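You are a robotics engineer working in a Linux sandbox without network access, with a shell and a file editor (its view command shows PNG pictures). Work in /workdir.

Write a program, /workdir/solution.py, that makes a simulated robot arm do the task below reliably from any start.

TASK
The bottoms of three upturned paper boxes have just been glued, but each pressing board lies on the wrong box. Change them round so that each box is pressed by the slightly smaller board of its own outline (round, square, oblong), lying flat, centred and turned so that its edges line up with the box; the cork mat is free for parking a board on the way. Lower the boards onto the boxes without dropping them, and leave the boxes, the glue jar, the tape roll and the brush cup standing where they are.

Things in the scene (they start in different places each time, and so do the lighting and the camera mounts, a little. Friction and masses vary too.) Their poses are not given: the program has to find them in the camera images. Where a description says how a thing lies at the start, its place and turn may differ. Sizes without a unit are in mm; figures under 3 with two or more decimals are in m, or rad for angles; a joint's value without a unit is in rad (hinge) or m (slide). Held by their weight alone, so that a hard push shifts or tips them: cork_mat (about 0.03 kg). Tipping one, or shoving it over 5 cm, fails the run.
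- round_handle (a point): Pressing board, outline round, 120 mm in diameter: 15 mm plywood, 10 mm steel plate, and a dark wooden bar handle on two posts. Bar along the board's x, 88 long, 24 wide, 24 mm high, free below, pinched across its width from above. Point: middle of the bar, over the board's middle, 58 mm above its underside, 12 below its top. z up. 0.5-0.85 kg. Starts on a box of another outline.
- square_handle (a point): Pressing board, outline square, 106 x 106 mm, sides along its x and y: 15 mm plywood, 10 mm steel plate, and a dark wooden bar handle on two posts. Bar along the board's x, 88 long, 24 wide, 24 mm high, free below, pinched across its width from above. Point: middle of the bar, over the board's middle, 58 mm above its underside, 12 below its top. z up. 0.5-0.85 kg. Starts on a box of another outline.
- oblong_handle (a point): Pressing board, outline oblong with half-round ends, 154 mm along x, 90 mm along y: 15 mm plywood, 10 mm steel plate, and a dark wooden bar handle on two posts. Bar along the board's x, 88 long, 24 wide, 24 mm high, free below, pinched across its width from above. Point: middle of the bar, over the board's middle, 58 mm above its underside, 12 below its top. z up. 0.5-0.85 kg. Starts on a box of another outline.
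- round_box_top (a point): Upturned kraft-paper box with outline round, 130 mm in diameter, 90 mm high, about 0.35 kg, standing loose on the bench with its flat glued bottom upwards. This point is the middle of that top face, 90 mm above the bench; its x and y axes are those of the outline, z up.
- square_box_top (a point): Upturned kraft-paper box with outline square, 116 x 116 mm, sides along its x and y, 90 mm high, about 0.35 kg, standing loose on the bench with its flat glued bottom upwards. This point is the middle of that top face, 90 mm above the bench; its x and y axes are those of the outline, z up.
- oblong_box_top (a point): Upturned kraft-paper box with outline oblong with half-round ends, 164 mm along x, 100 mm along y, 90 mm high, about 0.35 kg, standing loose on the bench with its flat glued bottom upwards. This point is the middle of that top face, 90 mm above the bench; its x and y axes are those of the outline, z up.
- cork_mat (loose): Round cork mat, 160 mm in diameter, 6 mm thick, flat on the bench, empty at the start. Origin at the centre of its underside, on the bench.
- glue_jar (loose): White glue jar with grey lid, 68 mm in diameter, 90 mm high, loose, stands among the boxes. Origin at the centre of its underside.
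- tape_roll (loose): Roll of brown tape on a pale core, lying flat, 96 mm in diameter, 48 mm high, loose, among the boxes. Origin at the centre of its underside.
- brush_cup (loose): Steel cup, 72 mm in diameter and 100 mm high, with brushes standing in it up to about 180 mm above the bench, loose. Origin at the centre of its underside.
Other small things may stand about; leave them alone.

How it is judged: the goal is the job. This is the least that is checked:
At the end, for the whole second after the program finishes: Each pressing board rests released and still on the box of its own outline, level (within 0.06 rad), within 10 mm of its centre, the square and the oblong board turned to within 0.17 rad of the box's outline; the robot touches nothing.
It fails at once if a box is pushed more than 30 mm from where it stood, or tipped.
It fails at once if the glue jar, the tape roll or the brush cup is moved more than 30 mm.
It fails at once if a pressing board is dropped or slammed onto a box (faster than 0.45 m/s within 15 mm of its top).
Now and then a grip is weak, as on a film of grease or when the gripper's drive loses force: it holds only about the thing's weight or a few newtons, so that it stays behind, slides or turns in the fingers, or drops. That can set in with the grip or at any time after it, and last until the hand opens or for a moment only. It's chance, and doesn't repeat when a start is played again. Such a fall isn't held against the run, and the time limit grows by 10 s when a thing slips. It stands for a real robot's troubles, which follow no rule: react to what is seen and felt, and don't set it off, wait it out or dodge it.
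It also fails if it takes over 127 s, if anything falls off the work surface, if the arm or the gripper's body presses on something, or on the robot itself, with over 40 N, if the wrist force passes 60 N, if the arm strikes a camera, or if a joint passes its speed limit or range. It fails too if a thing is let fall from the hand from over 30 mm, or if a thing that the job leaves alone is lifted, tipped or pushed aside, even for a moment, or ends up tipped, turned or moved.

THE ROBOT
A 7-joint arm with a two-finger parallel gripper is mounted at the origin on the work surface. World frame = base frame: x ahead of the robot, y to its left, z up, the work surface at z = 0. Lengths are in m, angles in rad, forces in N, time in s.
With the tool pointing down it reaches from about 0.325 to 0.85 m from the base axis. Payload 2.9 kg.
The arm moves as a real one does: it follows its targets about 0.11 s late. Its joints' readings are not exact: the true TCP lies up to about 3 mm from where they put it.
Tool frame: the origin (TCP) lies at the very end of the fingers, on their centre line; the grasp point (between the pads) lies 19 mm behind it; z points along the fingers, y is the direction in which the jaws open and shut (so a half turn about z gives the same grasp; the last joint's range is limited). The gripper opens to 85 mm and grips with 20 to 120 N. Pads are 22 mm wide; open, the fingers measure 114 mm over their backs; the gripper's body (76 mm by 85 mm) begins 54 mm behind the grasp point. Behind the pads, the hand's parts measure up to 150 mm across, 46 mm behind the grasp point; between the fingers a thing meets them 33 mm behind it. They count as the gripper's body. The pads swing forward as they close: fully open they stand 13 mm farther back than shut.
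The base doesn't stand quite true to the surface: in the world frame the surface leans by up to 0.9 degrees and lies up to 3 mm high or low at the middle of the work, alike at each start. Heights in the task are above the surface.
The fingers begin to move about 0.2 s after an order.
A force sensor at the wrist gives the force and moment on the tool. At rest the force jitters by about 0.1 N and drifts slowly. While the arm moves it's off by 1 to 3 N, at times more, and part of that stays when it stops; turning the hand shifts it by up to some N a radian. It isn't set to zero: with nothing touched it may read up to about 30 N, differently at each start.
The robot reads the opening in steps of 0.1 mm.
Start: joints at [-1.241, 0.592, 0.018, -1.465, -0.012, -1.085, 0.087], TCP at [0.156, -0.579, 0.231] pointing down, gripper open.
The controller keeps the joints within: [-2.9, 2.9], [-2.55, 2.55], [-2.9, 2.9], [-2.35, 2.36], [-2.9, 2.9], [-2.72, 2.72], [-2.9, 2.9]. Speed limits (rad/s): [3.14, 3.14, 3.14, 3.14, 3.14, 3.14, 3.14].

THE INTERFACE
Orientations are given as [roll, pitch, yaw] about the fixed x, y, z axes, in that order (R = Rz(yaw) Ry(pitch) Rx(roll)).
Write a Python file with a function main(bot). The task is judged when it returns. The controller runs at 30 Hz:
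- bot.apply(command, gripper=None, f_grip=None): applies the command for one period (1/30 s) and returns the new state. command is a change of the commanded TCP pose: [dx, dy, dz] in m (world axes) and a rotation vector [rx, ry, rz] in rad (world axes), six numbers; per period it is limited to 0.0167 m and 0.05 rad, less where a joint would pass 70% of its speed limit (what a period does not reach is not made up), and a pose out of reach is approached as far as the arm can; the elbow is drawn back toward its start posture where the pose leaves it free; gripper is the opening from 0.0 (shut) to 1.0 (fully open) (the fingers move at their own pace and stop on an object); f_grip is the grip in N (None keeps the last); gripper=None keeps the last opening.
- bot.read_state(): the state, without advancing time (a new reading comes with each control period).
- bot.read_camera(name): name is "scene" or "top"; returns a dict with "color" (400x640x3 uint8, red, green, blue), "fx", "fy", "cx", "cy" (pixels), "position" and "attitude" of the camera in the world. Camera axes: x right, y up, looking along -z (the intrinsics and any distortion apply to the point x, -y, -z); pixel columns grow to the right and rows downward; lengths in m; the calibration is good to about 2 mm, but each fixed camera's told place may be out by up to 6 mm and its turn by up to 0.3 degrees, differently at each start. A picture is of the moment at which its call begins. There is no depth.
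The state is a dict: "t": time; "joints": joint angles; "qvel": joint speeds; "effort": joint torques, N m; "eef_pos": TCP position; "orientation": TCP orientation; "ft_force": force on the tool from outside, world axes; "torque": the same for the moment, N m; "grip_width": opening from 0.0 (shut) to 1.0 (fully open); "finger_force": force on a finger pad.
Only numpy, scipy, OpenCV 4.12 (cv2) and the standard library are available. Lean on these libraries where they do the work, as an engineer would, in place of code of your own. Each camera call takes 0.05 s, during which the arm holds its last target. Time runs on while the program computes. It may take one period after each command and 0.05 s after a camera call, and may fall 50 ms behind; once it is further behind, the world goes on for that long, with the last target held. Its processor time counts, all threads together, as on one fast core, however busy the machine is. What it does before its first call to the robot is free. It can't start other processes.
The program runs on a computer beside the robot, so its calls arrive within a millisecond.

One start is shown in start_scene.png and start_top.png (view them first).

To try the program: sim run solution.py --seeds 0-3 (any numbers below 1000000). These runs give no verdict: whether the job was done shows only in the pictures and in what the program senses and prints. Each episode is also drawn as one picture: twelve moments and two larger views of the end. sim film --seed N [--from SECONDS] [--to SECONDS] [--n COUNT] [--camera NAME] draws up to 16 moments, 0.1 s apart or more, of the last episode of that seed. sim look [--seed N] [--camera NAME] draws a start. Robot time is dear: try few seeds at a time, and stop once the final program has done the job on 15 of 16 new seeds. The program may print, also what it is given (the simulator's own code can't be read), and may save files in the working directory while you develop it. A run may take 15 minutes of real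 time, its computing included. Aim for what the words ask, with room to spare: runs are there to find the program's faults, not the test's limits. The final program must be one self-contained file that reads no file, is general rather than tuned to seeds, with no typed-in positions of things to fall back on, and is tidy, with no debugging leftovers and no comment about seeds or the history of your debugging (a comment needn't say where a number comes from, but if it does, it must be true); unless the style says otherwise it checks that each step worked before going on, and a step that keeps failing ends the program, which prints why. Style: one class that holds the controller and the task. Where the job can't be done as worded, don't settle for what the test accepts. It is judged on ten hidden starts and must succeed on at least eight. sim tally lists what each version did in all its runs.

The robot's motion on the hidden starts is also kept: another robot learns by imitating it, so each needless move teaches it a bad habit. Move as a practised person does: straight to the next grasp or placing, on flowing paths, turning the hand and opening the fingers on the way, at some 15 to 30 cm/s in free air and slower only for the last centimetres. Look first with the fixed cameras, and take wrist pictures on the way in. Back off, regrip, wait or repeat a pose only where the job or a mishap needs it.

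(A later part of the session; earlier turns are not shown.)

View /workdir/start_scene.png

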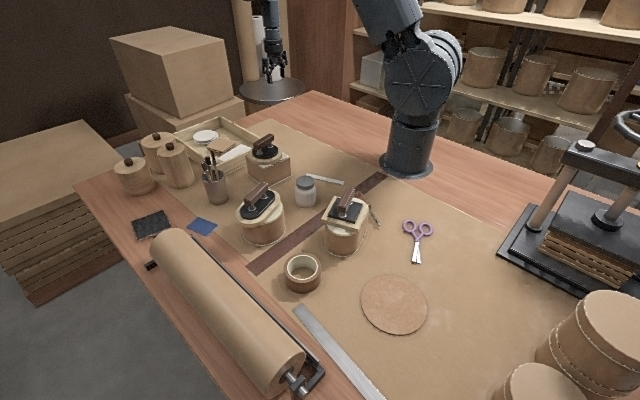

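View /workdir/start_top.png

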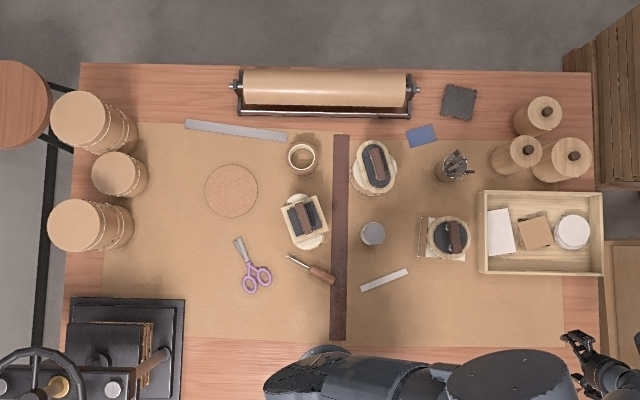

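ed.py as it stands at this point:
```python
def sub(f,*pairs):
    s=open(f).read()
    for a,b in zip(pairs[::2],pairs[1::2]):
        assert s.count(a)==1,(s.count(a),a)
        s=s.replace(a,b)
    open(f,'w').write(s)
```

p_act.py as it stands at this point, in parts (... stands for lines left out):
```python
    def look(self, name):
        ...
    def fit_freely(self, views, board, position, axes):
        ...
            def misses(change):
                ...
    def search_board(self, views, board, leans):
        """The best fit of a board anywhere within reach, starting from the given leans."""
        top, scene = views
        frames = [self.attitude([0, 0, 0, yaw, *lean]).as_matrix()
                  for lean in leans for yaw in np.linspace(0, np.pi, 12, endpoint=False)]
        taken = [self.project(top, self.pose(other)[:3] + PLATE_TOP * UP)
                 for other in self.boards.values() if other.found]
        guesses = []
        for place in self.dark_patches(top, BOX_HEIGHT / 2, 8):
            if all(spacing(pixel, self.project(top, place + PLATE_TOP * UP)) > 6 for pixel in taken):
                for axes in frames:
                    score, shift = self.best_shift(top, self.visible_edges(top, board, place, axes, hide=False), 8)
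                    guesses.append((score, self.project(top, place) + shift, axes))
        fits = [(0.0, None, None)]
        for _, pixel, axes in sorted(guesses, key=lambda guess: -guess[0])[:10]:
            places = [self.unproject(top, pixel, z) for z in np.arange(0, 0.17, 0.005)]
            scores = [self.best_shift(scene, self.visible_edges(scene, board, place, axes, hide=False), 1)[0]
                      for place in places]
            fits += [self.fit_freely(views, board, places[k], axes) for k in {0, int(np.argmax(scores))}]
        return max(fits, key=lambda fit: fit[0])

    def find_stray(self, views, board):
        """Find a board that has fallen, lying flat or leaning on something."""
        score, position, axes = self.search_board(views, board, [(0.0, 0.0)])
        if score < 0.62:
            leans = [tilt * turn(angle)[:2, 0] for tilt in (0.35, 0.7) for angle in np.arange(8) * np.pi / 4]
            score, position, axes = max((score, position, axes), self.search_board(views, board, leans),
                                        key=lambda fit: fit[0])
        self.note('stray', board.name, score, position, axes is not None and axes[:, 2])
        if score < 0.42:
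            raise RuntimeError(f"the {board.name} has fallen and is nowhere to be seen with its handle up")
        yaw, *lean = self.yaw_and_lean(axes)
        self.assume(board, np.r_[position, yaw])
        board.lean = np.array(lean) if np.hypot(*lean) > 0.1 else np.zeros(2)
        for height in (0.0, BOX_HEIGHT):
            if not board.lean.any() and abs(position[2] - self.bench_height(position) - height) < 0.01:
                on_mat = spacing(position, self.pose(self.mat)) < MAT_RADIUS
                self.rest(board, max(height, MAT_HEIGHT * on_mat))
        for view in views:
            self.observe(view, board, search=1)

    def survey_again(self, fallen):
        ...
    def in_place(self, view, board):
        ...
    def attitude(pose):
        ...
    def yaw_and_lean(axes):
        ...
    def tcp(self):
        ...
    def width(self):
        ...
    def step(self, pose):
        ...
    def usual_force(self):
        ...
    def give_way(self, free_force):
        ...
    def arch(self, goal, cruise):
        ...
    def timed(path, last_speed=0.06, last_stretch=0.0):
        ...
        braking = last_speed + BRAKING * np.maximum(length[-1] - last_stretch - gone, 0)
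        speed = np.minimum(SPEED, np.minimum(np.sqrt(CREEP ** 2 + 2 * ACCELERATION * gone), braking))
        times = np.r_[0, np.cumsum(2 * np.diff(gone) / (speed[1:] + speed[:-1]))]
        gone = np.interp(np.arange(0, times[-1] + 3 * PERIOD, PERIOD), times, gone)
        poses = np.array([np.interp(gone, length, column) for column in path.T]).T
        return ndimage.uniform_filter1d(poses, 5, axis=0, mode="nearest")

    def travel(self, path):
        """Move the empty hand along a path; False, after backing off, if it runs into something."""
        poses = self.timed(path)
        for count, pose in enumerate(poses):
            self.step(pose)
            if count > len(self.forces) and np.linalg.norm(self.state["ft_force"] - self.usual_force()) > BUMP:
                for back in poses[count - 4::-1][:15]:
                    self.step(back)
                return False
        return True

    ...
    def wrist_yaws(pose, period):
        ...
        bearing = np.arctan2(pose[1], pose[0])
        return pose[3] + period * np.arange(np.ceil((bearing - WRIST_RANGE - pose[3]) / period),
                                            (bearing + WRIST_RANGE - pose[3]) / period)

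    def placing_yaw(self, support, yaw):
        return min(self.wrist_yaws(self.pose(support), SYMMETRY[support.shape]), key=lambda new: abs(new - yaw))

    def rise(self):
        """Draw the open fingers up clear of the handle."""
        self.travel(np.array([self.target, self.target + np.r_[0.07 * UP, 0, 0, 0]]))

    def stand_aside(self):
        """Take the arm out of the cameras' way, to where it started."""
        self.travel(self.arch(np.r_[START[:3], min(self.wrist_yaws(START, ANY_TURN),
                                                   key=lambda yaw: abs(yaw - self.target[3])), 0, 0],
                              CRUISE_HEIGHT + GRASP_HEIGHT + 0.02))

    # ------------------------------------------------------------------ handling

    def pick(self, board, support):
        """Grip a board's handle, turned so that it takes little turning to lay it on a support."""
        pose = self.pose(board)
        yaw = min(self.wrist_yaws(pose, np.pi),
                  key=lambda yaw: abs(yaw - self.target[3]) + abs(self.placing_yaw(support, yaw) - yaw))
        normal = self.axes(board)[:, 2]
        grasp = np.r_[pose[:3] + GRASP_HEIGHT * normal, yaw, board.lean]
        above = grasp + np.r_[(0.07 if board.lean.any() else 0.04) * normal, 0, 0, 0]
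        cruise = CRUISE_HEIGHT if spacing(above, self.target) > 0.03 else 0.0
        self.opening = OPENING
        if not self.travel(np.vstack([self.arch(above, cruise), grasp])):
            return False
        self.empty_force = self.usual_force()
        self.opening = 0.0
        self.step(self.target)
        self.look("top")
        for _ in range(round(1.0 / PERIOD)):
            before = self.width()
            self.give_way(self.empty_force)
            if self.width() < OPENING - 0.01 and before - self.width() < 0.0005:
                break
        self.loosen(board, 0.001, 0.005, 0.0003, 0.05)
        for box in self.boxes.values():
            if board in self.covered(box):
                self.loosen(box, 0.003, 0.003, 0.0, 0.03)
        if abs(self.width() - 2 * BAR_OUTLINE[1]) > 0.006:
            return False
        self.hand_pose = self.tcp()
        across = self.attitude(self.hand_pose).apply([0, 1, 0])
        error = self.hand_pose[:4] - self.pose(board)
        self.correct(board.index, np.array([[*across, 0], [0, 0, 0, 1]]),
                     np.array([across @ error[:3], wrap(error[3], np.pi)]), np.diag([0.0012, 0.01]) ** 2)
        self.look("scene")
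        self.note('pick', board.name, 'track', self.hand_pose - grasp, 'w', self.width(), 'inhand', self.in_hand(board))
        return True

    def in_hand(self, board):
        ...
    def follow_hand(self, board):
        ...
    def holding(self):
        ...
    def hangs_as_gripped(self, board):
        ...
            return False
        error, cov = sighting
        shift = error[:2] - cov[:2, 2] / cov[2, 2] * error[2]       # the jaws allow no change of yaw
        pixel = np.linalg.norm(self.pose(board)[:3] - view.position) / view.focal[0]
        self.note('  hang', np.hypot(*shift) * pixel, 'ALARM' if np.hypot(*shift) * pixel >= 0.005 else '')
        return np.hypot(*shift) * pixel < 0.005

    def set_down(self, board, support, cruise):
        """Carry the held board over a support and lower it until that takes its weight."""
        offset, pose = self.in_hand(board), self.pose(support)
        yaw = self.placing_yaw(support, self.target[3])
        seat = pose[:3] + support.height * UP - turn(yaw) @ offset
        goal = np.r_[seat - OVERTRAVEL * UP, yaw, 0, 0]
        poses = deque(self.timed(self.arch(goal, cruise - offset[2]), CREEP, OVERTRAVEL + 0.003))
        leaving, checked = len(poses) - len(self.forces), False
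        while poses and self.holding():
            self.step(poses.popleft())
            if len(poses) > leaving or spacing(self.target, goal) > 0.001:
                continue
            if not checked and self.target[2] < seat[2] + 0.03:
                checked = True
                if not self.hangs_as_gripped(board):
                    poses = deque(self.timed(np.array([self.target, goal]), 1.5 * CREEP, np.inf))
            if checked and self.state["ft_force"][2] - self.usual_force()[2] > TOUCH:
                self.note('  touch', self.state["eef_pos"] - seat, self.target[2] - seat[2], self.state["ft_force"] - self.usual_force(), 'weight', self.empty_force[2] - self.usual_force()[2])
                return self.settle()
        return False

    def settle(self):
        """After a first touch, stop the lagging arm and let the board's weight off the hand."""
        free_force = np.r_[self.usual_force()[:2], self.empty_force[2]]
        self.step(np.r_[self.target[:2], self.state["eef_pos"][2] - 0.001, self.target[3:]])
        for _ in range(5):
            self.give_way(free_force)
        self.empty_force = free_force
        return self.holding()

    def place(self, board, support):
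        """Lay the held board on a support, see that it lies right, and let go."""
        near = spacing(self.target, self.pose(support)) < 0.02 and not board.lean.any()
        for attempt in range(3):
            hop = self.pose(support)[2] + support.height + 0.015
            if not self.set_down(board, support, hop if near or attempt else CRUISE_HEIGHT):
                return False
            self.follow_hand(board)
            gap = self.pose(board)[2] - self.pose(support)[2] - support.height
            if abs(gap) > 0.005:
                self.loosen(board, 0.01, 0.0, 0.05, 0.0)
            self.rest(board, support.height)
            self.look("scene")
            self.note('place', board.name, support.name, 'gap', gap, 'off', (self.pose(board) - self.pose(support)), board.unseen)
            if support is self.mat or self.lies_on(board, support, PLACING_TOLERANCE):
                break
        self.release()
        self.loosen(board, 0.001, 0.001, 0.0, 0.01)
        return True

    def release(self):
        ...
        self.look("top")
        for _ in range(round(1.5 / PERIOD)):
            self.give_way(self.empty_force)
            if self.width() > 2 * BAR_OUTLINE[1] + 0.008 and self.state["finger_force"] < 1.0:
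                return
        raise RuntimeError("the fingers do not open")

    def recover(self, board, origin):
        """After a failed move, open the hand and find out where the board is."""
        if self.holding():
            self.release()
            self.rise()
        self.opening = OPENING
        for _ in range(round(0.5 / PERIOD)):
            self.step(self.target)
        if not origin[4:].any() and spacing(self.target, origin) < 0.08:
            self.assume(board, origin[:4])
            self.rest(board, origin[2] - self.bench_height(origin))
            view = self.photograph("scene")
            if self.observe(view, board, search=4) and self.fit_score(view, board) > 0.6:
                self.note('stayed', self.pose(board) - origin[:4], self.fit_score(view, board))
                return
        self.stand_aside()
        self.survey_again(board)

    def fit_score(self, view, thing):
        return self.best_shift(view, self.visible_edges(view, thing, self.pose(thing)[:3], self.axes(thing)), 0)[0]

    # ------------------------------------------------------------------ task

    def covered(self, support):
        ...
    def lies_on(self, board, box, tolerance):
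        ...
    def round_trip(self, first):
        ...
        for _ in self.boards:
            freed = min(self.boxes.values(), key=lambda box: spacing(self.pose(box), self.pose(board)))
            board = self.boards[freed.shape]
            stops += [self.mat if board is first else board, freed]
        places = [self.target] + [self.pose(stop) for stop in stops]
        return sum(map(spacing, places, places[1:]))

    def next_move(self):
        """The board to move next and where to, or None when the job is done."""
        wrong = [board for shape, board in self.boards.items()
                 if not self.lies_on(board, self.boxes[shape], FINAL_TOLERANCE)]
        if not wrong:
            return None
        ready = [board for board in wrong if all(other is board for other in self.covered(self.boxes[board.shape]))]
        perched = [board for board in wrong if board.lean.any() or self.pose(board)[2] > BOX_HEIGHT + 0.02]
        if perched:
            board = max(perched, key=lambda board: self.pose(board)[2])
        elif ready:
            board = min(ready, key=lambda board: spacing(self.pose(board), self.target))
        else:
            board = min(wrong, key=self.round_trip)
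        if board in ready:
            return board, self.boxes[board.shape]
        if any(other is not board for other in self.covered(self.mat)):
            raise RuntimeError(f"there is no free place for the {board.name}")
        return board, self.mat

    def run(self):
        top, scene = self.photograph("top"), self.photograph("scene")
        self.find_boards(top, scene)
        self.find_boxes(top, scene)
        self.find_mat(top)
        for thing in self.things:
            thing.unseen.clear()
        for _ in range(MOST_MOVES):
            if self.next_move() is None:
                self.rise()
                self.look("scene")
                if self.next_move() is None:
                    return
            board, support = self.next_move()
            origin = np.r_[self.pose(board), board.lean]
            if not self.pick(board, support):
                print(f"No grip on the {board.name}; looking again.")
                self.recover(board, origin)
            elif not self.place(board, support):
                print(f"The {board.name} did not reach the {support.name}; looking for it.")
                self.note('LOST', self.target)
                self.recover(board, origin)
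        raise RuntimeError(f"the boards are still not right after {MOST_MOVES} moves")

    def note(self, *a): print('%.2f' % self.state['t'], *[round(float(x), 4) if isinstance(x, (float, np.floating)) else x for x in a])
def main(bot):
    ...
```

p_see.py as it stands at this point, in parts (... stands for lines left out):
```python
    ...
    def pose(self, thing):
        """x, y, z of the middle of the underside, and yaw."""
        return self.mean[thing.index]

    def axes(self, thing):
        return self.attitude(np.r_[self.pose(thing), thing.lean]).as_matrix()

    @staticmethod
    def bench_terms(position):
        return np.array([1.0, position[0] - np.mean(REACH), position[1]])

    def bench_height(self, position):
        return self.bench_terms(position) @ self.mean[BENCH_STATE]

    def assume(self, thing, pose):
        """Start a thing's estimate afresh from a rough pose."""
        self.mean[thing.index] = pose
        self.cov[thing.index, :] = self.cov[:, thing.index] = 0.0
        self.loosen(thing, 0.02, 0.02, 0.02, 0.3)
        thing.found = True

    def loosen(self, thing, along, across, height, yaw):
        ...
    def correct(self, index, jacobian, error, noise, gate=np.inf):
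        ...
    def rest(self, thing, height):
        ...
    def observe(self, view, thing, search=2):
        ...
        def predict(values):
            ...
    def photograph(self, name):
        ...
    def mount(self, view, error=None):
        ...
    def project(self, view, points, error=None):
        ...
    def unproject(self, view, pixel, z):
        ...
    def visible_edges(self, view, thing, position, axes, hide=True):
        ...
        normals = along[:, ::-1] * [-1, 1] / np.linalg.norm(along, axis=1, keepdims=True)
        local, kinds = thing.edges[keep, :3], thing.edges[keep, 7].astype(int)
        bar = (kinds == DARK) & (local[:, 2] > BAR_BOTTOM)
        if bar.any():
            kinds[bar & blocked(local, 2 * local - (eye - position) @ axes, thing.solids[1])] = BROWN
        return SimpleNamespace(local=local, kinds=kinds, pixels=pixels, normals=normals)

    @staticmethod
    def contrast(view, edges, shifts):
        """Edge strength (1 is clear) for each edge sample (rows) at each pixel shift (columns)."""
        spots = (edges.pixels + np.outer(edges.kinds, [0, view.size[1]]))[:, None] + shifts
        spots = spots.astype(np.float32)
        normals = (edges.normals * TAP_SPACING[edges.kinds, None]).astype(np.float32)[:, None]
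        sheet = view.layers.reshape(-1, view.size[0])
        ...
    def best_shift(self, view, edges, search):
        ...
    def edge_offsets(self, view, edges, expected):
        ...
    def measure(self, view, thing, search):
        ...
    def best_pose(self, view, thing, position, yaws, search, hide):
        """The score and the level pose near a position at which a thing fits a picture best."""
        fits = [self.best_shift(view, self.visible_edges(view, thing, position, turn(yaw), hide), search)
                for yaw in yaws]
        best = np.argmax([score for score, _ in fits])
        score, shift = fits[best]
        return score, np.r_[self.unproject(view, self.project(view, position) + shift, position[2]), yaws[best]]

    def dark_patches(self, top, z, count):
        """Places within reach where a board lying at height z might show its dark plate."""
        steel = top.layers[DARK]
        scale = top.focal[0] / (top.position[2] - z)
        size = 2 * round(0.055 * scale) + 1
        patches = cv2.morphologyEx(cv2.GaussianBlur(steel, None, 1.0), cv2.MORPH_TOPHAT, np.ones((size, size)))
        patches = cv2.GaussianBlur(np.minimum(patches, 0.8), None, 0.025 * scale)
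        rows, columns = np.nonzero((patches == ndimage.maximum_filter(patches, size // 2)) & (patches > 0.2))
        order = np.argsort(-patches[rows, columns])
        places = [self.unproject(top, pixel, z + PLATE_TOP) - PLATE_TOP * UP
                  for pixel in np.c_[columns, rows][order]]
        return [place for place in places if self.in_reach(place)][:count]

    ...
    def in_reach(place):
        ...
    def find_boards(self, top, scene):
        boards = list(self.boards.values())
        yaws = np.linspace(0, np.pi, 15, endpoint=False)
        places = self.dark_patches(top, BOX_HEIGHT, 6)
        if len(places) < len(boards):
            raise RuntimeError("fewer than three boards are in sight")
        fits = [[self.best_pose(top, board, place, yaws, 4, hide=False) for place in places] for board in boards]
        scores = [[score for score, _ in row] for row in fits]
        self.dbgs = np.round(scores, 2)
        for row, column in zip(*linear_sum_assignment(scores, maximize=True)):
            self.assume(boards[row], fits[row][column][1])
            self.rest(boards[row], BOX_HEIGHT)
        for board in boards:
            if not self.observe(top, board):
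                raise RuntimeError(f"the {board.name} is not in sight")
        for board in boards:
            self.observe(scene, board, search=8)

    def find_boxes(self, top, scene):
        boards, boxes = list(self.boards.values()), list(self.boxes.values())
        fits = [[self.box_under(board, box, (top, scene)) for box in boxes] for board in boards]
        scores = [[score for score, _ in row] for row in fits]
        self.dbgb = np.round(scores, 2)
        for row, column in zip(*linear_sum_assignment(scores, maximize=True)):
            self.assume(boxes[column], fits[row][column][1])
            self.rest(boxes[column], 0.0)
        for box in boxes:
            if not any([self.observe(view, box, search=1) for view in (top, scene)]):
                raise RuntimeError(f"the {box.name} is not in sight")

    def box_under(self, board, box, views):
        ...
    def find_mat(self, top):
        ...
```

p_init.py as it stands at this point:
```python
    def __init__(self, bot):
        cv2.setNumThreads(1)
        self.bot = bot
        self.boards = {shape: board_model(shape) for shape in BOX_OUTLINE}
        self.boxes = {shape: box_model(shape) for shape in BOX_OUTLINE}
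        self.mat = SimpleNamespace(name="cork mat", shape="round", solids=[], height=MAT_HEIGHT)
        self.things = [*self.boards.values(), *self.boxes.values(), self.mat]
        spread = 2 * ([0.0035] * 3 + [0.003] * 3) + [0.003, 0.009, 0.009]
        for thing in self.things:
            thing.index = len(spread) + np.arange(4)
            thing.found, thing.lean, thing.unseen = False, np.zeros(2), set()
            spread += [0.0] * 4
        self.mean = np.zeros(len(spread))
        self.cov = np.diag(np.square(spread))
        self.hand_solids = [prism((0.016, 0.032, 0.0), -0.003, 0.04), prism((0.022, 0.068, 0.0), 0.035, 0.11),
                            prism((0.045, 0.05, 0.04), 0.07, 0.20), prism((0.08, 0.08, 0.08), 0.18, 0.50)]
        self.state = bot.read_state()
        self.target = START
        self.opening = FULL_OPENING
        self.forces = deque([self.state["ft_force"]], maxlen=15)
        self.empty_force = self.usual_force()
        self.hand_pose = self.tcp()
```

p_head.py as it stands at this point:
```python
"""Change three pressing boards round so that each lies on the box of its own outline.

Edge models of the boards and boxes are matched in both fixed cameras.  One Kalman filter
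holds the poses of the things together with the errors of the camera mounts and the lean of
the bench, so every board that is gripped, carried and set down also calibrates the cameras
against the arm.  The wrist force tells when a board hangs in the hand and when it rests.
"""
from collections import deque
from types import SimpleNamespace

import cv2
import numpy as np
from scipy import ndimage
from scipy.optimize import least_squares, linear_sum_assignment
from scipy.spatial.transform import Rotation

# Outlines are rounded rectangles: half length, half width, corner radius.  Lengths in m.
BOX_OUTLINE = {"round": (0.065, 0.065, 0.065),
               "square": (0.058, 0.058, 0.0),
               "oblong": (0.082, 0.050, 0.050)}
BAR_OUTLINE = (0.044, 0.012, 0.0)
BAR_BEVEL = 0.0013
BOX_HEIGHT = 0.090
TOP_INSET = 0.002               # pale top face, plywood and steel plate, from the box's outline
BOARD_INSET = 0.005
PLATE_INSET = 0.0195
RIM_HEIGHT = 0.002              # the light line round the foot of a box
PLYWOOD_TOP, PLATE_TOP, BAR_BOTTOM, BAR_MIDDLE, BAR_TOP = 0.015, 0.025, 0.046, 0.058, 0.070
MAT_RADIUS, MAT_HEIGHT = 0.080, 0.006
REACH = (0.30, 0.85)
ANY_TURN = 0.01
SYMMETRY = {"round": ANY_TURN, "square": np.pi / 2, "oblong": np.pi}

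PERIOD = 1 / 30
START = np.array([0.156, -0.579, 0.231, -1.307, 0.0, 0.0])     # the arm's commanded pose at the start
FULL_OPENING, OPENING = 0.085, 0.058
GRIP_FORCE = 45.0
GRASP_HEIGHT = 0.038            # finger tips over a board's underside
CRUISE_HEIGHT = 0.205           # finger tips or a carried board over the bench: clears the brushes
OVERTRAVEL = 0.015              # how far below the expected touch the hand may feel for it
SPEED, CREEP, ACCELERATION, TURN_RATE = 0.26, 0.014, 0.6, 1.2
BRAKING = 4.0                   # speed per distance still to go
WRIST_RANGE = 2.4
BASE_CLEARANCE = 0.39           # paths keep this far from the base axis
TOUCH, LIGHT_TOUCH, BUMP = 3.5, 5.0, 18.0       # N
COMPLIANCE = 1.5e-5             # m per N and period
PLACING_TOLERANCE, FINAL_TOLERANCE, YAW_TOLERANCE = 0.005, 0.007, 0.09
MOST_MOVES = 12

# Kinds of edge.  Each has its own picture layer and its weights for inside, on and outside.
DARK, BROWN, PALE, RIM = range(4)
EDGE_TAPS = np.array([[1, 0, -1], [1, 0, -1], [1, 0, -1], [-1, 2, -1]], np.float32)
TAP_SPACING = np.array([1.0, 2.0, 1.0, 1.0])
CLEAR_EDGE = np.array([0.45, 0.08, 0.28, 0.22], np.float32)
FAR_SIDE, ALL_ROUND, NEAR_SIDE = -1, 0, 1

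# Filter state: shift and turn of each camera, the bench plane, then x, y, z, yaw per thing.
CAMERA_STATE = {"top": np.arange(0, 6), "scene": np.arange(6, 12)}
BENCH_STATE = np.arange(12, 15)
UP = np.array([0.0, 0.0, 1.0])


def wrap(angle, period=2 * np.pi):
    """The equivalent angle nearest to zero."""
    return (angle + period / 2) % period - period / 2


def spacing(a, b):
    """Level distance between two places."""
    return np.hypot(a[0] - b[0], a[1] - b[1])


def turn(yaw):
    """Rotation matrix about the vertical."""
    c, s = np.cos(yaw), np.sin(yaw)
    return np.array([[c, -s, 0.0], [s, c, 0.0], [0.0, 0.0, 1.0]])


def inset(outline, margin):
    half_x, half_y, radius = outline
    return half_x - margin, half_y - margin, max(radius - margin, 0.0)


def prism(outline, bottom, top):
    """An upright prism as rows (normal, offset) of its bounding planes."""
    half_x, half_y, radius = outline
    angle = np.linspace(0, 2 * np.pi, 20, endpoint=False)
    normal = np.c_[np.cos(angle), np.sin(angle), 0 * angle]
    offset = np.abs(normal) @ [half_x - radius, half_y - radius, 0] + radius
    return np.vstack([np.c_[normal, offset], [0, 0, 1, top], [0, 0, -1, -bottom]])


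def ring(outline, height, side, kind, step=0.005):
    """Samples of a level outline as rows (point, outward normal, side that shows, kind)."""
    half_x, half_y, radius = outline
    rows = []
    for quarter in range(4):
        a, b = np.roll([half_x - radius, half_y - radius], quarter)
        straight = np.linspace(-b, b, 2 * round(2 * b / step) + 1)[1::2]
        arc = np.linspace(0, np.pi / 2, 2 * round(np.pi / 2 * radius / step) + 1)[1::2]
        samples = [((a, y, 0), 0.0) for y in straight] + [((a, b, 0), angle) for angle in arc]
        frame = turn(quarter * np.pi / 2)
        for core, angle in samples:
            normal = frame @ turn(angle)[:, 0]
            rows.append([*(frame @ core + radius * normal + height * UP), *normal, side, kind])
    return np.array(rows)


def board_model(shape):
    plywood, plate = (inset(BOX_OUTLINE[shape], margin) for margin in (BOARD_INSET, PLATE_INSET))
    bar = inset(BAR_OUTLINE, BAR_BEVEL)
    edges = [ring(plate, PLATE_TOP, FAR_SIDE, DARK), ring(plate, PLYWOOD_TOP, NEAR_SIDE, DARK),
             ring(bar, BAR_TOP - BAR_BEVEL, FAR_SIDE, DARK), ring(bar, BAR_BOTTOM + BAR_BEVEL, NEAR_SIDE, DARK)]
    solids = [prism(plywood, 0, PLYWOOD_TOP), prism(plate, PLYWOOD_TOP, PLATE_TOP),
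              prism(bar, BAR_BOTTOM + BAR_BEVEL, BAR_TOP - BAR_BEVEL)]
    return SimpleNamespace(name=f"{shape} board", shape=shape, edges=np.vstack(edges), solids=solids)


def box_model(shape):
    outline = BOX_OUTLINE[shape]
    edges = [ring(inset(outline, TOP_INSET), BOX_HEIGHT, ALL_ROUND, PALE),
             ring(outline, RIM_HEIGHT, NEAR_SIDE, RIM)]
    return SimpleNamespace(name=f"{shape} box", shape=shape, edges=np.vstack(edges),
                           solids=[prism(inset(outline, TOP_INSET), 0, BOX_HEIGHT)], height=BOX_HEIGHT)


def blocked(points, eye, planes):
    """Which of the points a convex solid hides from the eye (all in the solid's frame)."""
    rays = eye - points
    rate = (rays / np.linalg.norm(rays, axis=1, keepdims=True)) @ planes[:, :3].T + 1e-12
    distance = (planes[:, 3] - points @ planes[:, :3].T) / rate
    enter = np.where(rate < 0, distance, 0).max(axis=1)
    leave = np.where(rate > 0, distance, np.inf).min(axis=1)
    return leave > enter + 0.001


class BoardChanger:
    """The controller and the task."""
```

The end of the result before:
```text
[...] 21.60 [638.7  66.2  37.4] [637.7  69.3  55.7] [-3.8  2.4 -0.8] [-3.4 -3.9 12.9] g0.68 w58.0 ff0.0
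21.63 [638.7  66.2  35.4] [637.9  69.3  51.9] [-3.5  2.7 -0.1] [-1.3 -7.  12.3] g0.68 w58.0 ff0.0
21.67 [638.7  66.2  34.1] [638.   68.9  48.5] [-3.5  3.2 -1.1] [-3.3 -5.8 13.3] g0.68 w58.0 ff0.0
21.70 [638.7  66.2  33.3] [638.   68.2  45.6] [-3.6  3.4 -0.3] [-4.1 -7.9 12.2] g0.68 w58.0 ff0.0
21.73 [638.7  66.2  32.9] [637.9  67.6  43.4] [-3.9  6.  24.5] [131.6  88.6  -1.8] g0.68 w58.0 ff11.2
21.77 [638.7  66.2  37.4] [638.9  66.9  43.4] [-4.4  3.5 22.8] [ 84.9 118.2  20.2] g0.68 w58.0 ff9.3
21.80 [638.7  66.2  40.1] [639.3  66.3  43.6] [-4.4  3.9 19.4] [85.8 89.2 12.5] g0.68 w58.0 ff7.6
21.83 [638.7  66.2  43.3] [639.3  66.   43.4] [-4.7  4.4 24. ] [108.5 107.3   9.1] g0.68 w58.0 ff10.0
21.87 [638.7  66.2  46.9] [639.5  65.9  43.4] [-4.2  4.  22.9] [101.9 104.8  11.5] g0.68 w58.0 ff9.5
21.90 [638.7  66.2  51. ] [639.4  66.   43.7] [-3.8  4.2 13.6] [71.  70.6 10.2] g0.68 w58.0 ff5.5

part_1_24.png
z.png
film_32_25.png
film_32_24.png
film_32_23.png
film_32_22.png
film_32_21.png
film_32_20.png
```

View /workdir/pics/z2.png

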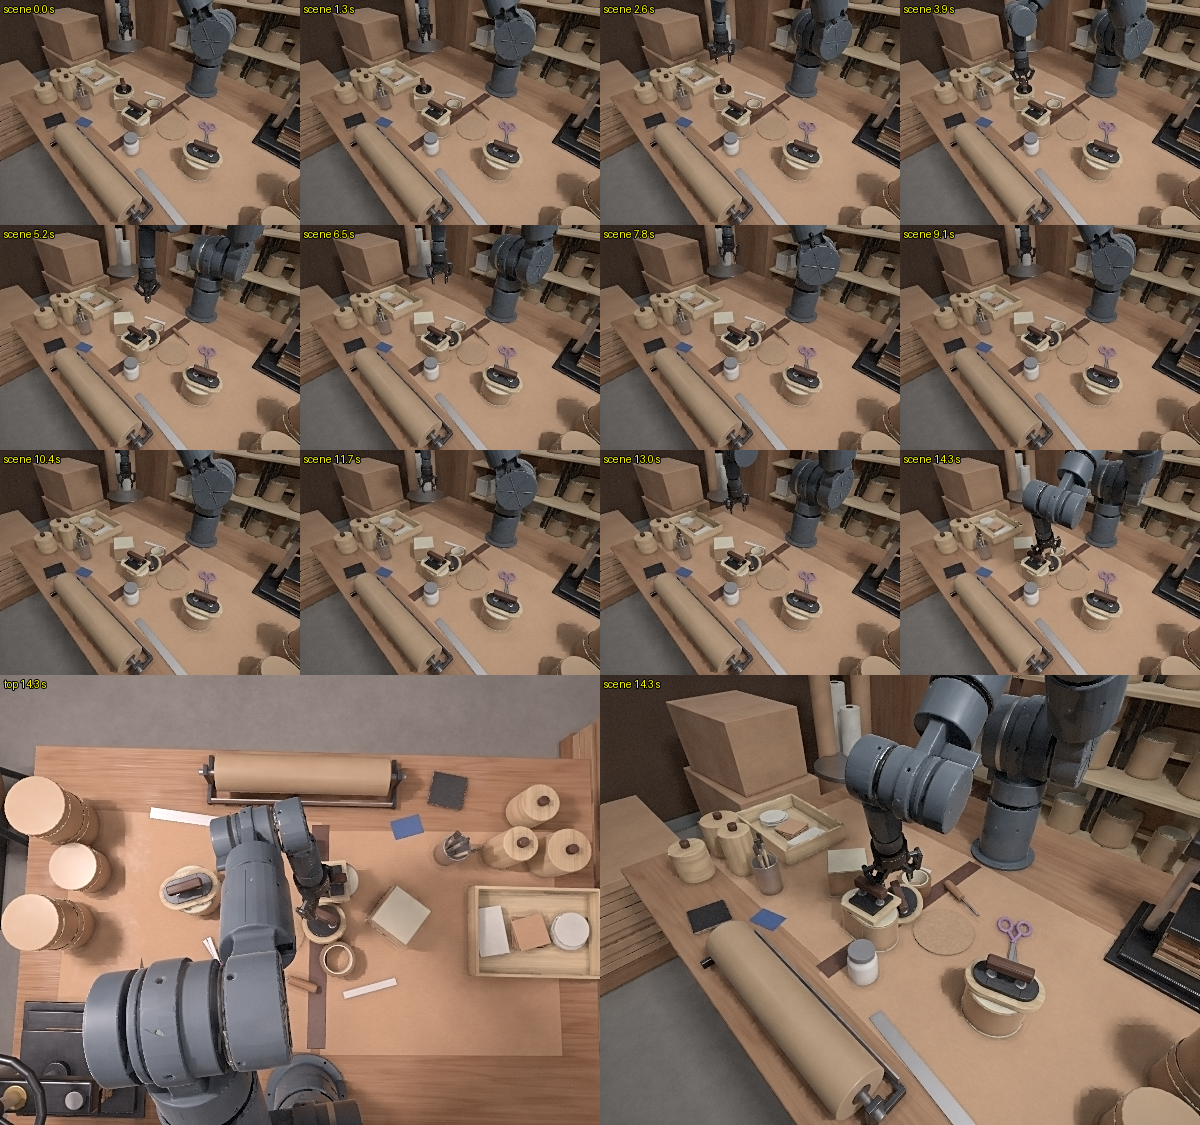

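```bash
cd /workdir; python3 - <<'E'
from ed import sub
s=open('p_act.py').read()
def rep(a,b,new):
    global s
    i=s.index(a); j=s.index(b,i); s=s[:i]+new+s[j:]
rep('    def travel(','    @staticmethod\n    def wrist_yaws','''    def travel(self, poses):
        """Move the empty hand through poses; False, after backing off, if it runs into something."""
        for count, pose in enumerate(poses):
            self.step(pose)
            if count > len(self.forces) and np.linalg.norm(self.state["ft_force"] - self.usual_force()) > BUMP:
                for back in poses[count - 5::-1][:15]:
                    self.step(back)
                return False
        return True

    def resync(self):
        """With the arm at rest, allow for any commands that the controller has cut short."""
        error = self.tcp() - self.target
        error[3] = wrap(error[3])
        if np.linalg.norm(error[:3]) > 0.007 or np.linalg.norm(error[3:]) > 0.04:
            self.note('RESYNC', error)
            self.target = self.target + error

''')
rep('    def rise(','    # ------------------------------------------------------------------ handling','''    def rise(self):
        """Draw the open fingers back clear of the handle."""
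        back = self.attitude(self.target).apply(0.07 * UP)
        self.travel(self.timed(np.array([self.target, self.target + np.r_[back, 0, 0, 0]])))

    def stand_aside(self):
        """Take the arm out of the cameras' way, to where it started."""
        yaw = min(self.wrist_yaws(START, ANY_TURN), key=lambda yaw: abs(yaw - self.target[3]))
        self.travel(self.timed(self.arch(np.r_[START[:3], yaw, 0, 0], CRUISE_HEIGHT + BAR_TOP)))

    def cruise_height(self, moved):
        """The height at which finger tips or a carried board pass over everything else."""
        return max(CRUISE_HEIGHT, *(self.pose(board)[2] + BAR_TOP + 0.03
                                    for board in self.boards.values() if board is not moved))

''')
rep('        above = grasp','        self.empty_force = self.usual_force()\n        self.opening = 0.0','''        above = grasp + np.r_[(0.12 if board.fallen else 0.04) * normal, 0, 0, 0]
        cruise = self.cruise_height(None) if spacing(above, self.target) > 0.03 else 0.0
        path = np.vstack([self.arch(above, cruise), grasp])
        self.opening = NARROW_OPENING if board.fallen else OPENING
        if not self.travel(self.timed(path, 2.5 * CREEP, 0.12) if board.fallen else self.timed(path)):
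            return False
''')
rep('    def set_down(','    def place(','''    def set_down(self, board, support, cruise):
        """Carry the held board over a support and lower it until that takes its weight."""
        offset, pose = self.in_hand(board), self.pose(support)
        yaw = self.placing_yaw(support, self.target[3])
        seat = pose[:3] + support.height * UP - turn(yaw) @ offset
        goal = np.r_[seat - OVERTRAVEL * UP, yaw, 0, 0]
        poses = deque(self.timed(self.arch(goal, cruise - offset[2]), CREEP, OVERTRAVEL + 0.003))
        leaving, checked, touches = len(poses) - len(self.forces), False, 0
        while poses and self.holding() and touches < 5:
            self.step(poses.popleft())
            if len(poses) > leaving or spacing(self.target, goal) > 0.001:
                continue
            doubt = False
            if self.state["ft_force"][2] - self.usual_force()[2] > (TOUCH if checked else BUMP / 2):
                self.note('  touch', self.state["eef_pos"] - seat, self.state["ft_force"] - self.usual_force(), 'weight', self.empty_force[2] - self.usual_force()[2], 'BLIND' if len(support.unseen) == 2 else '')
                if self.settle():
                    return self.holding()
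                self.note('FALSE touch')
                doubt, touches = True, touches + 1
            elif not checked and self.target[2] < seat[2] + 0.03:
                doubt, checked = not self.hangs_as_gripped(board), True
            if doubt:
                poses = deque(self.timed(np.array([self.target, goal]), 1.5 * CREEP, np.inf))
        if self.holding() and self.empty_force[2] - self.usual_force()[2] > TOUCH:
            raise RuntimeError(f"the {support.name} does not take the weight of the {board.name}")
        return False

    def settle(self):
        """After a touch, stop the lagging arm; True if the board's weight stays off the hand."""
        hanging = self.usual_force()
        self.empty_force = np.r_[hanging[:2], self.empty_force[2]]
        self.step(np.r_[self.target[:2], self.state["eef_pos"][2] - 0.001, self.target[3:]])
        for _ in range(5):
            self.give_way(self.empty_force)
        return np.mean(list(self.forces)[-3:], axis=0)[2] - hanging[2] > TOUCH

''')
rep('    def recover(','    def fit_score','''    def recover(self, board, origin, support):
        """After a failed move, open the hand and find out where the board is."""
        if self.holding():
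            self.release()
            self.rise()
        self.opening = OPENING
        for _ in range(round(0.5 / PERIOD)):
            self.step(self.target)
        self.resync()
        seat = np.r_[self.pose(support)[:3] + support.height * UP, self.target[3], 0, 0]
        for pose in (origin, seat):
            if not pose[4:].any() and spacing(self.target, pose) < 0.08:
                self.assume(board, pose[:4])
                self.rest(board, pose[2] - self.bench_height(pose))
                view = self.photograph("scene")
                if self.observe(view, board, search=4) and self.fit_score(view, board) > 0.7:
                    self.note('stayed', self.pose(board) - pose[:4], self.fit_score(view, board))
                    return
        self.stand_aside()
        self.survey_again(board)

''')
rep('    def next_move(','    def run(','''    def hindrance(self, board):
        """2 if another board lies on this one, 1 if something is in the hand's way, else 0."""
        pose = self.pose(board)
        if any(spacing(self.pose(other), pose) < 0.1 and 0.005 < self.pose(other)[2] - pose[2] < BAR_TOP + 0.01
               for other in self.boards.values() if other.fallen):
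            return 2
        skin = np.vstack([ring(outline, z, ALL_ROUND, DARK, step=0.015)[:, :3] for outline, z, _ in HAND_PARTS])
        swept = np.vstack([skin + z * UP for z in GRASP_HEIGHT + np.arange(0, 0.12, 0.012)])
        swept = swept @ self.axes(board).T + pose[:3]
        for thing in self.things:
            if thing is not board and spacing(self.pose(thing), pose) < 0.2:
                local = (swept - self.pose(thing)[:3]) @ self.axes(thing)
                if any(np.all(local @ planes[:, :3].T < planes[:, 3], axis=1).any() for planes in thing.solids):
                    return 1
        return 0

    def misplaced(self):
        return [board for shape, board in self.boards.items()
                if not self.lies_on(board, self.boxes[shape], FINAL_TOLERANCE)]

    def next_move(self):
        """The board to move next and where to: its own box if that is free, or else the mat."""
        wrong = sorted(self.misplaced(), key=lambda board: spacing(self.pose(board), self.target))
        moves = [(board, self.boxes[board.shape]) for board in wrong
                 if all(other is board for other in self.covered(self.boxes[board.shape]))]
        if not self.covered(self.mat):
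            moves += [(board, self.mat) for board in sorted(wrong, key=self.round_trip)
                      if any(board in self.covered(box) for box in self.boxes.values())]
        if not moves:
            raise RuntimeError("there is no free place to move a board to")
        if any(board.fallen for board in wrong):
            moves.sort(key=lambda move: self.hindrance(move[0]))
        return moves[0]

''')
rep('        for _ in range(MOST_MOVES)','        raise RuntimeError(f"the boards are still','''        for _ in range(MOST_MOVES):
            board, support = self.next_move()
            origin = np.r_[self.pose(board), board.lean]
            if not self.pick(board, support):
                print(f"No grip on the {board.name}; looking again.")
                self.recover(board, origin, support)
            elif not self.place(board, support):
                print(f"The {board.name} slipped on its way to the {support.name}; looking for it.")
                self.note('LOST', self.target)
                self.recover(board, origin, support)
            elif not self.misplaced():
                self.rise()
                self.look("scene")
            if not self.misplaced():
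                return
''')
open('p_act.py','w').write(s)
sub('p_act.py','self.width() < OPENING - 0.01 and','self.width() < NARROW_OPENING - 0.005 and',
'''        self.hand_pose = self.tcp()
        across''','''        self.resync()
        self.hand_pose = self.tcp()
        across''',
'''            if not self.set_down(board, support, hop if near or attempt else CRUISE_HEIGHT):
                return False
''','''            if not self.set_down(board, support, hop if near or attempt else self.cruise_height(board)):
                return False
            self.resync()
''','''        self.loosen(board, 0.001, 0.001, 0.0, 0.01)
''','''        self.loosen(board, 0.001, 0.001, 0.0, 0.01)
        board.fallen = False
''','''        board.lean = np.array(lean) if np.hypot(*lean) > 0.1 else np.zeros(2)
''','''        board.lean, board.fallen = np.array(lean) * (np.hypot(*lean) > 0.06), True
''','BOX_HEIGHT / 2, 8)','BOX_HEIGHT / 2)','if score < 0.42','if score < 0.46')
sub('p_see.py','def dark_patches(self, top, z, count)','def dark_patches(self, top, z)','[:count]','[:12]','BOX_HEIGHT, 6)','BOX_HEIGHT)','        thing.found = True\n','        thing.found, thing.lean = True, np.zeros(2)\n',
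'''            self.assume(boxes[column]''','''            if scores[row][column] < 0.6:
                raise RuntimeError(f"the {boxes[column].name} is not in sight")
            self.assume(boxes[column]''',
'''            if not any([self.observe(view, box, search=1) for view in (top, scene)]):
                raise RuntimeError(f"the {box.name} is not in sight")
''','''            for view in (top, scene):
                self.observe(view, box, search=1)
''')
sub('p_init.py','thing.found, thing.lean, thing.unseen = False, np.zeros(2), set()','''thing.found = thing.fallen = False
            thing.lean = np.zeros(2)
            thing.unseen = set()        # cameras that have not measured it since it last moved''',
'''[prism((0.016, 0.032, 0.0), -0.003, 0.04), prism((0.022, 0.068, 0.0), 0.035, 0.11),
                            prism((0.045, 0.05, 0.04), 0.07, 0.20), prism((0.08, 0.08, 0.08), 0.18, 0.50)]''','[prism(*part) for part in HAND_PARTS]')
sub('p_head.py','FULL_OPENING, OPENING = 0.085, 0.058','''# Fingers, knuckles, gripper body and wrist: outline, then bottom and top over the finger tips.
HAND_PARTS = [((0.016, 0.032, 0.0), -0.003, 0.04), ((0.022, 0.068, 0.0), 0.035, 0.11),
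              ((0.045, 0.050, 0.04), 0.07, 0.20), ((0.080, 0.080, 0.08), 0.18, 0.50)]
FULL_OPENING, OPENING, NARROW_OPENING = 0.085, 0.058, 0.044''')
s=open('gr').read().replace('INJECT','INJECT|FALSE|BLIND|RESYNC');open('gr','w').write(s)
E
sh mk
cat > aug.py <<'E'
import pickle,glob,numpy as np,time,solution as S
rng=np.random.default_rng(0); seen=set()
class B:
    def read_state(s): return s.st
    def read_camera(s,n): return s.p[n]
for f in sorted(glob.glob('data/r_*.pkl')):
    P=pickle.load(open(f,'rb'))['pics']; out=[]
    for k in range(5):
        b=B(); b.st=P[0][2]; b.p={}
        for n,p,_,_ in P[:2]:
            im=p['color'].astype(float)
            if k: im=255*(im/255*rng.uniform(.65,1.15)*rng.uniform(.95,1.05,3))**rng.uniform(.85,1.15)+rng.normal(0,1.5,im.shape[:2])[...,None]
            b.p[n]=dict(p,color=np.clip(im,0,255).astype(np.uint8))
        c=S.BoardChanger(b); t,s=c.photograph('top'),c.photograph('scene')
        try: c.find_boards(t,s);c.find_boxes(t,s);c.find_mat(t)
        except RuntimeError as e: out.append(str(e)); continue
        q=np.array([c.pose(x) for x in c.things])
        if not k:
            q0=q; t0=time.process_time(); c.next_move(); h=[c.hindrance(x) for x in c.boards.values()]
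            out.append('n%d rank%d board%.2f box%.2f mat%.2f/%.2f %s'%(c.dbgs.shape[1],c.dbgs.argmax(1).max(),c.dbgs.max(1).min(),c.dbgb.max(1).min(),c.dbgm[0],c.dbgm[2],h))
        else: d=q-q0; out.append('%.1f %.2f %.0f'%(1e3*np.abs(d[:6,:2]).max(),np.abs(S.wrap(d[[0,1,2,4,5],3],np.array([1,1,1,.5,1])*np.pi)).max(),1e3*np.abs(d[6,:2]).max()))
    print(f[7:14],' | '.join(out))
E
python3 aug.py; sim run drop.py --seeds 24,26,27,28 > o.txt; sh gr
```

```text
0.38388 n12 rank5 board0.89 box1.22 mat0.95/0.68 [0, 0, 0] | 0.2 0.00 0 | 0.2 0.00 6 | 0.2 0.00 0 | 0.1 0.00 3
0.38705 n12 rank4 board0.85 box1.01 mat0.99/0.64 [0, 0, 0] | 2.5 0.02 3 | 2.2 0.04 3 | 2.6 0.02 3 | 2.4 0.03 3
0.38810 n12 rank4 board0.88 box1.28 mat0.99/0.65 [0, 0, 0] | 0.1 0.00 0 | 1.5 0.03 0 | 0.2 0.00 3 | 0.2 0.00 0
0.39160 n12 rank5 board0.69 box1.26 mat0.90/0.71 [0, 0, 0] | 0.9 0.01 0 | 0.2 0.00 0 | 0.1 0.00 0 | 0.3 0.00 0
0.39399 n12 rank4 board0.90 box1.22 mat0.87/0.65 [0, 0, 0] | 0.3 0.01 3 | 0.2 0.03 3 | 0.5 0.01 3 | 0.2 0.00 3
0.39459 n12 rank4 board0.74 box1.05 mat0.84/0.73 [0, 0, 0] | 0.1 0.00 0 | 0.1 0.00 3 | 0.2 0.00 3 | 0.1 0.00 3
0.39702 n12 rank2 board0.76 box1.15 mat0.92/0.64 [0, 0, 0] | 0.2 0.00 0 | 0.2 0.02 0 | 0.2 0.00 3 | 0.1 0.01 0
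0.39740 n12 rank2 board0.93 box1.19 mat0.99/0.68 [0, 0, 0] | 0.5 0.05 0 | 0.2 0.05 3 | 0.3 0.01 3 | 0.3 0.03 0
0.39847 n12 rank2 board0.74 box1.28 mat0.99/0.72 [0, 0, 0] | 0.3 0.01 0 | 0.3 0.01 0 | 0.1 0.00 0 | 0.1 0.00 0
0.40460 n12 rank2 board0.87 box1.15 mat0.86/0.66 [0, 0, 0] | 0.3 0.00 0 | 0.1 0.00 0 | 0.2 0.01 0 | 0.1 0.00 3
0.40665 n12 rank5 board0.87 box1.07 mat1.00/0.65 [0, 0, 0] | 0.1 0.01 0 | 0.2 0.00 0 | 0.4 0.02 0 | 0.3 0.01 0
0.40977 n12 rank3 board0.92 box1.22 mat1.00/0.65 [0, 0, 0] | 0.1 0.00 0 | 0.2 0.00 0 | 0.1 0.00 0 | 0.1 0.00 0
0.41149 n12 rank5 board0.85 box1.28 mat0.86/0.69 [0, 0, 0] | 0.2 0.01 0 | 0.2 0.01 3 | 0.1 0.00 0 | 0.1 0.00 3
0.41891 n12 rank5 board0.79 box1.17 mat0.98/0.68 [0, 0, 0] | 0.2 0.00 3 | 0.1 0.00 0 | 0.2 0.00 3 | 0.3 0.00 0
0.41901 n12 rank3 board0.82 box1.28 mat1.00/0.68 [0, 0, 0] | 0.6 0.02 0 | 0.7 0.02 0 | 0.6 0.02 0 | 0.1 0.00 0
0.41941 n12 rank3 board0.86 box1.23 mat0.84/0.63 [0, 0, 0] | 0.3 0.00 3 | 0.5 0.01 3 | 0.2 0.00 3 | 0.2 0.01 3
0.42132 n12 rank3 board0.77 box1.23 mat0.91/0.62 [0, 0, 0] | 0.5 0.01 0 | 0.5 0.00 3 | 0.2 0.01 0 | 0.2 0.00 3
0.42383 n12 rank4 board0.81 box1.31 mat1.00/0.66 [0, 0, 0] | 0.2 0.02 0 | 0.1 0.00 0 | 0.1 0.00 0 | 0.2 0.00 0
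0.42418 n12 rank4 board0.78 box1.18 mat0.94/0.64 [0, 0, 0] | 0.2 0.00 0 | 0.1 0.00 0 | 0.0 0.01 3 | 0.2 0.01 0
seed 24: ran (67.04 s, 4.61 s of it while the program computed)
  peaks (forces smoothed over 0.04 s; joint_speed as a share of its limit): {'wrist_N': 28.44, 'joint_speed': 0.42}
    INJECT 4.75 [ 0.4732 -0.2098  0.2196]
    The round board slipped on its way to the cork mat; looking for it.
    5.22 LOST [ 0.4577 -0.0682  0.2447 -2.0913  0.      0.    ]
    8.62 stray round board 0.6904 [ 0.4613 -0.0374  0.0245] [0.3267 0.1738 0.929 ]
    8.62 stray square board 0.8615 [ 0.5651 -0.0384  0.09  ] [0.0171 0.0061 0.9998]
    No grip on the round board; looking again.
    39.63 stray round board 0.7378 [ 0.4575 -0.0381  0.0012] [-0.0027 -0.0766  0.9971]
    55.69   hang 0.0116 ALARM
    60.91   touch [0.0003 0.0001 0.0001] [-5.4205  2.9048 13.5249] weight 6.8641 BLIND
    END t 62.2
    FINAL data/r_0.40908.pkl [-0.0015  0.0057 -0.0079] [[1, 1, 1], [1, 1, 1]] ['round 1.5mm 0.003', 'square 1.0mm -0.008', 'oblong 1.8mm 0.009']
seed 26: ran (21.58 s, 3.27 s of it while the program computed)
  peaks (forces smoothed over 0.04 s; joint_speed as a share of its limit): {'wrist_N': 11.94, 'joint_speed': 0.2}
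    INJECT 13.4667 [ 0.5465 -0.2106  0.2422]
    The square board slipped on its way to the square box; looking for it.
    13.93 LOST [ 0.4478 -0.3108  0.2191 -0.3308  0.      0.    ]
    16.68 stray square board 0.3106 [ 0.7189 -0.2668  0.0069] [0.7039 0.0794 0.7058]
        self.find_stray(views, board)
      File "/workdir/drop.py", line 507, in find_stray
        raise RuntimeError(f"the {board.name} has fallen and is nowhere to be seen with its handle up")
    RuntimeError: the square board has fallen and is nowhere to be seen with its handle up
    END t 16.7
    FINAL data/r_0.42356.pkl [-0.0026  0.0022 -0.006 ] [[1, 0, 1], [1, 0, 1]] ['round 287.6mm -0.003', 'square 0.1mm -0.000', 'oblong 247.3mm 0.209']
seed 27: ran (43.38 s, 6.04 s of it while the program computed)
  peaks (forces smoothed over 0.04 s; joint_speed as a share of its limit): {'wrist_N': 25.31, 'joint_speed': 0.35}
    INJECT 4.9167 [ 0.5611 -0.2062  0.2465]
    The round board slipped on its way to the cork mat; looking for it.
    5.38 LOST [ 0.6425 -0.1163  0.1883 -0.06    0.      0.    ]
    9.30 stray round board 0.4759 [0.4326 0.0878 0.1004] [-0.0007  0.2934  0.956 ]
    31.01 RESYNC [-0.0022 -0.0025 -0.0145 -0.0055 -0.0034  0.0049]
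    No grip on the oblong board; looking again.
    38.56 stray round board 0.3503 [ 0.6537 -0.1366 -0.0031] [-0.1251 -0.1471  0.9812]
        self.find_stray(views, board)
      File "/workdir/drop.py", line 507, in find_stray
        raise RuntimeError(f"the {board.name} has fallen and is nowhere to be seen with its handle up")
    RuntimeError: the round board has fallen and is nowhere to be seen with its handle up
    END t 38.6
    FINAL data/r_0.39797.pkl [-0.0018 -0.0007 -0.0068] [[0, 1, 0], [0, 1, 0]] ['round 283.7mm 0.005', 'square 1.4mm -0.012', 'oblong 269.7mm -0.142']
seed 28: ran (46.42 s, 1.15 s of it while the program computed)
  peaks (forces smoothed over 0.04 s; joint_speed as a share of its limit): {'wrist_N': 15.5, 'joint_speed': 0.53}
    INJECT 18.5667 [ 0.5547 -0.1169  0.2438]
    The round board slipped on its way to the round box; looking for it.
    19.03 LOST [ 0.4782 -0.0184  0.1895 -0.2603  0.      0.    ]
    22.85 stray round board 0.7157 [ 0.5238 -0.1095 -0.0017] [-0.0327  0.0034  0.9995]
    31.63   touch [ 0.     -0.0008  0.0005] [-1.1658  2.1364  8.4075] weight 5.3289 BLIND
    END t 41.6
    FINAL data/r_0.41874.pkl [-0.0013  0.0027 -0.0073] [[1, 0, 1], [1, 0, 1]] ['round 0.4mm -0.005', 'square 1.0mm -0.006', 'oblong 1.2mm -0.008']
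```

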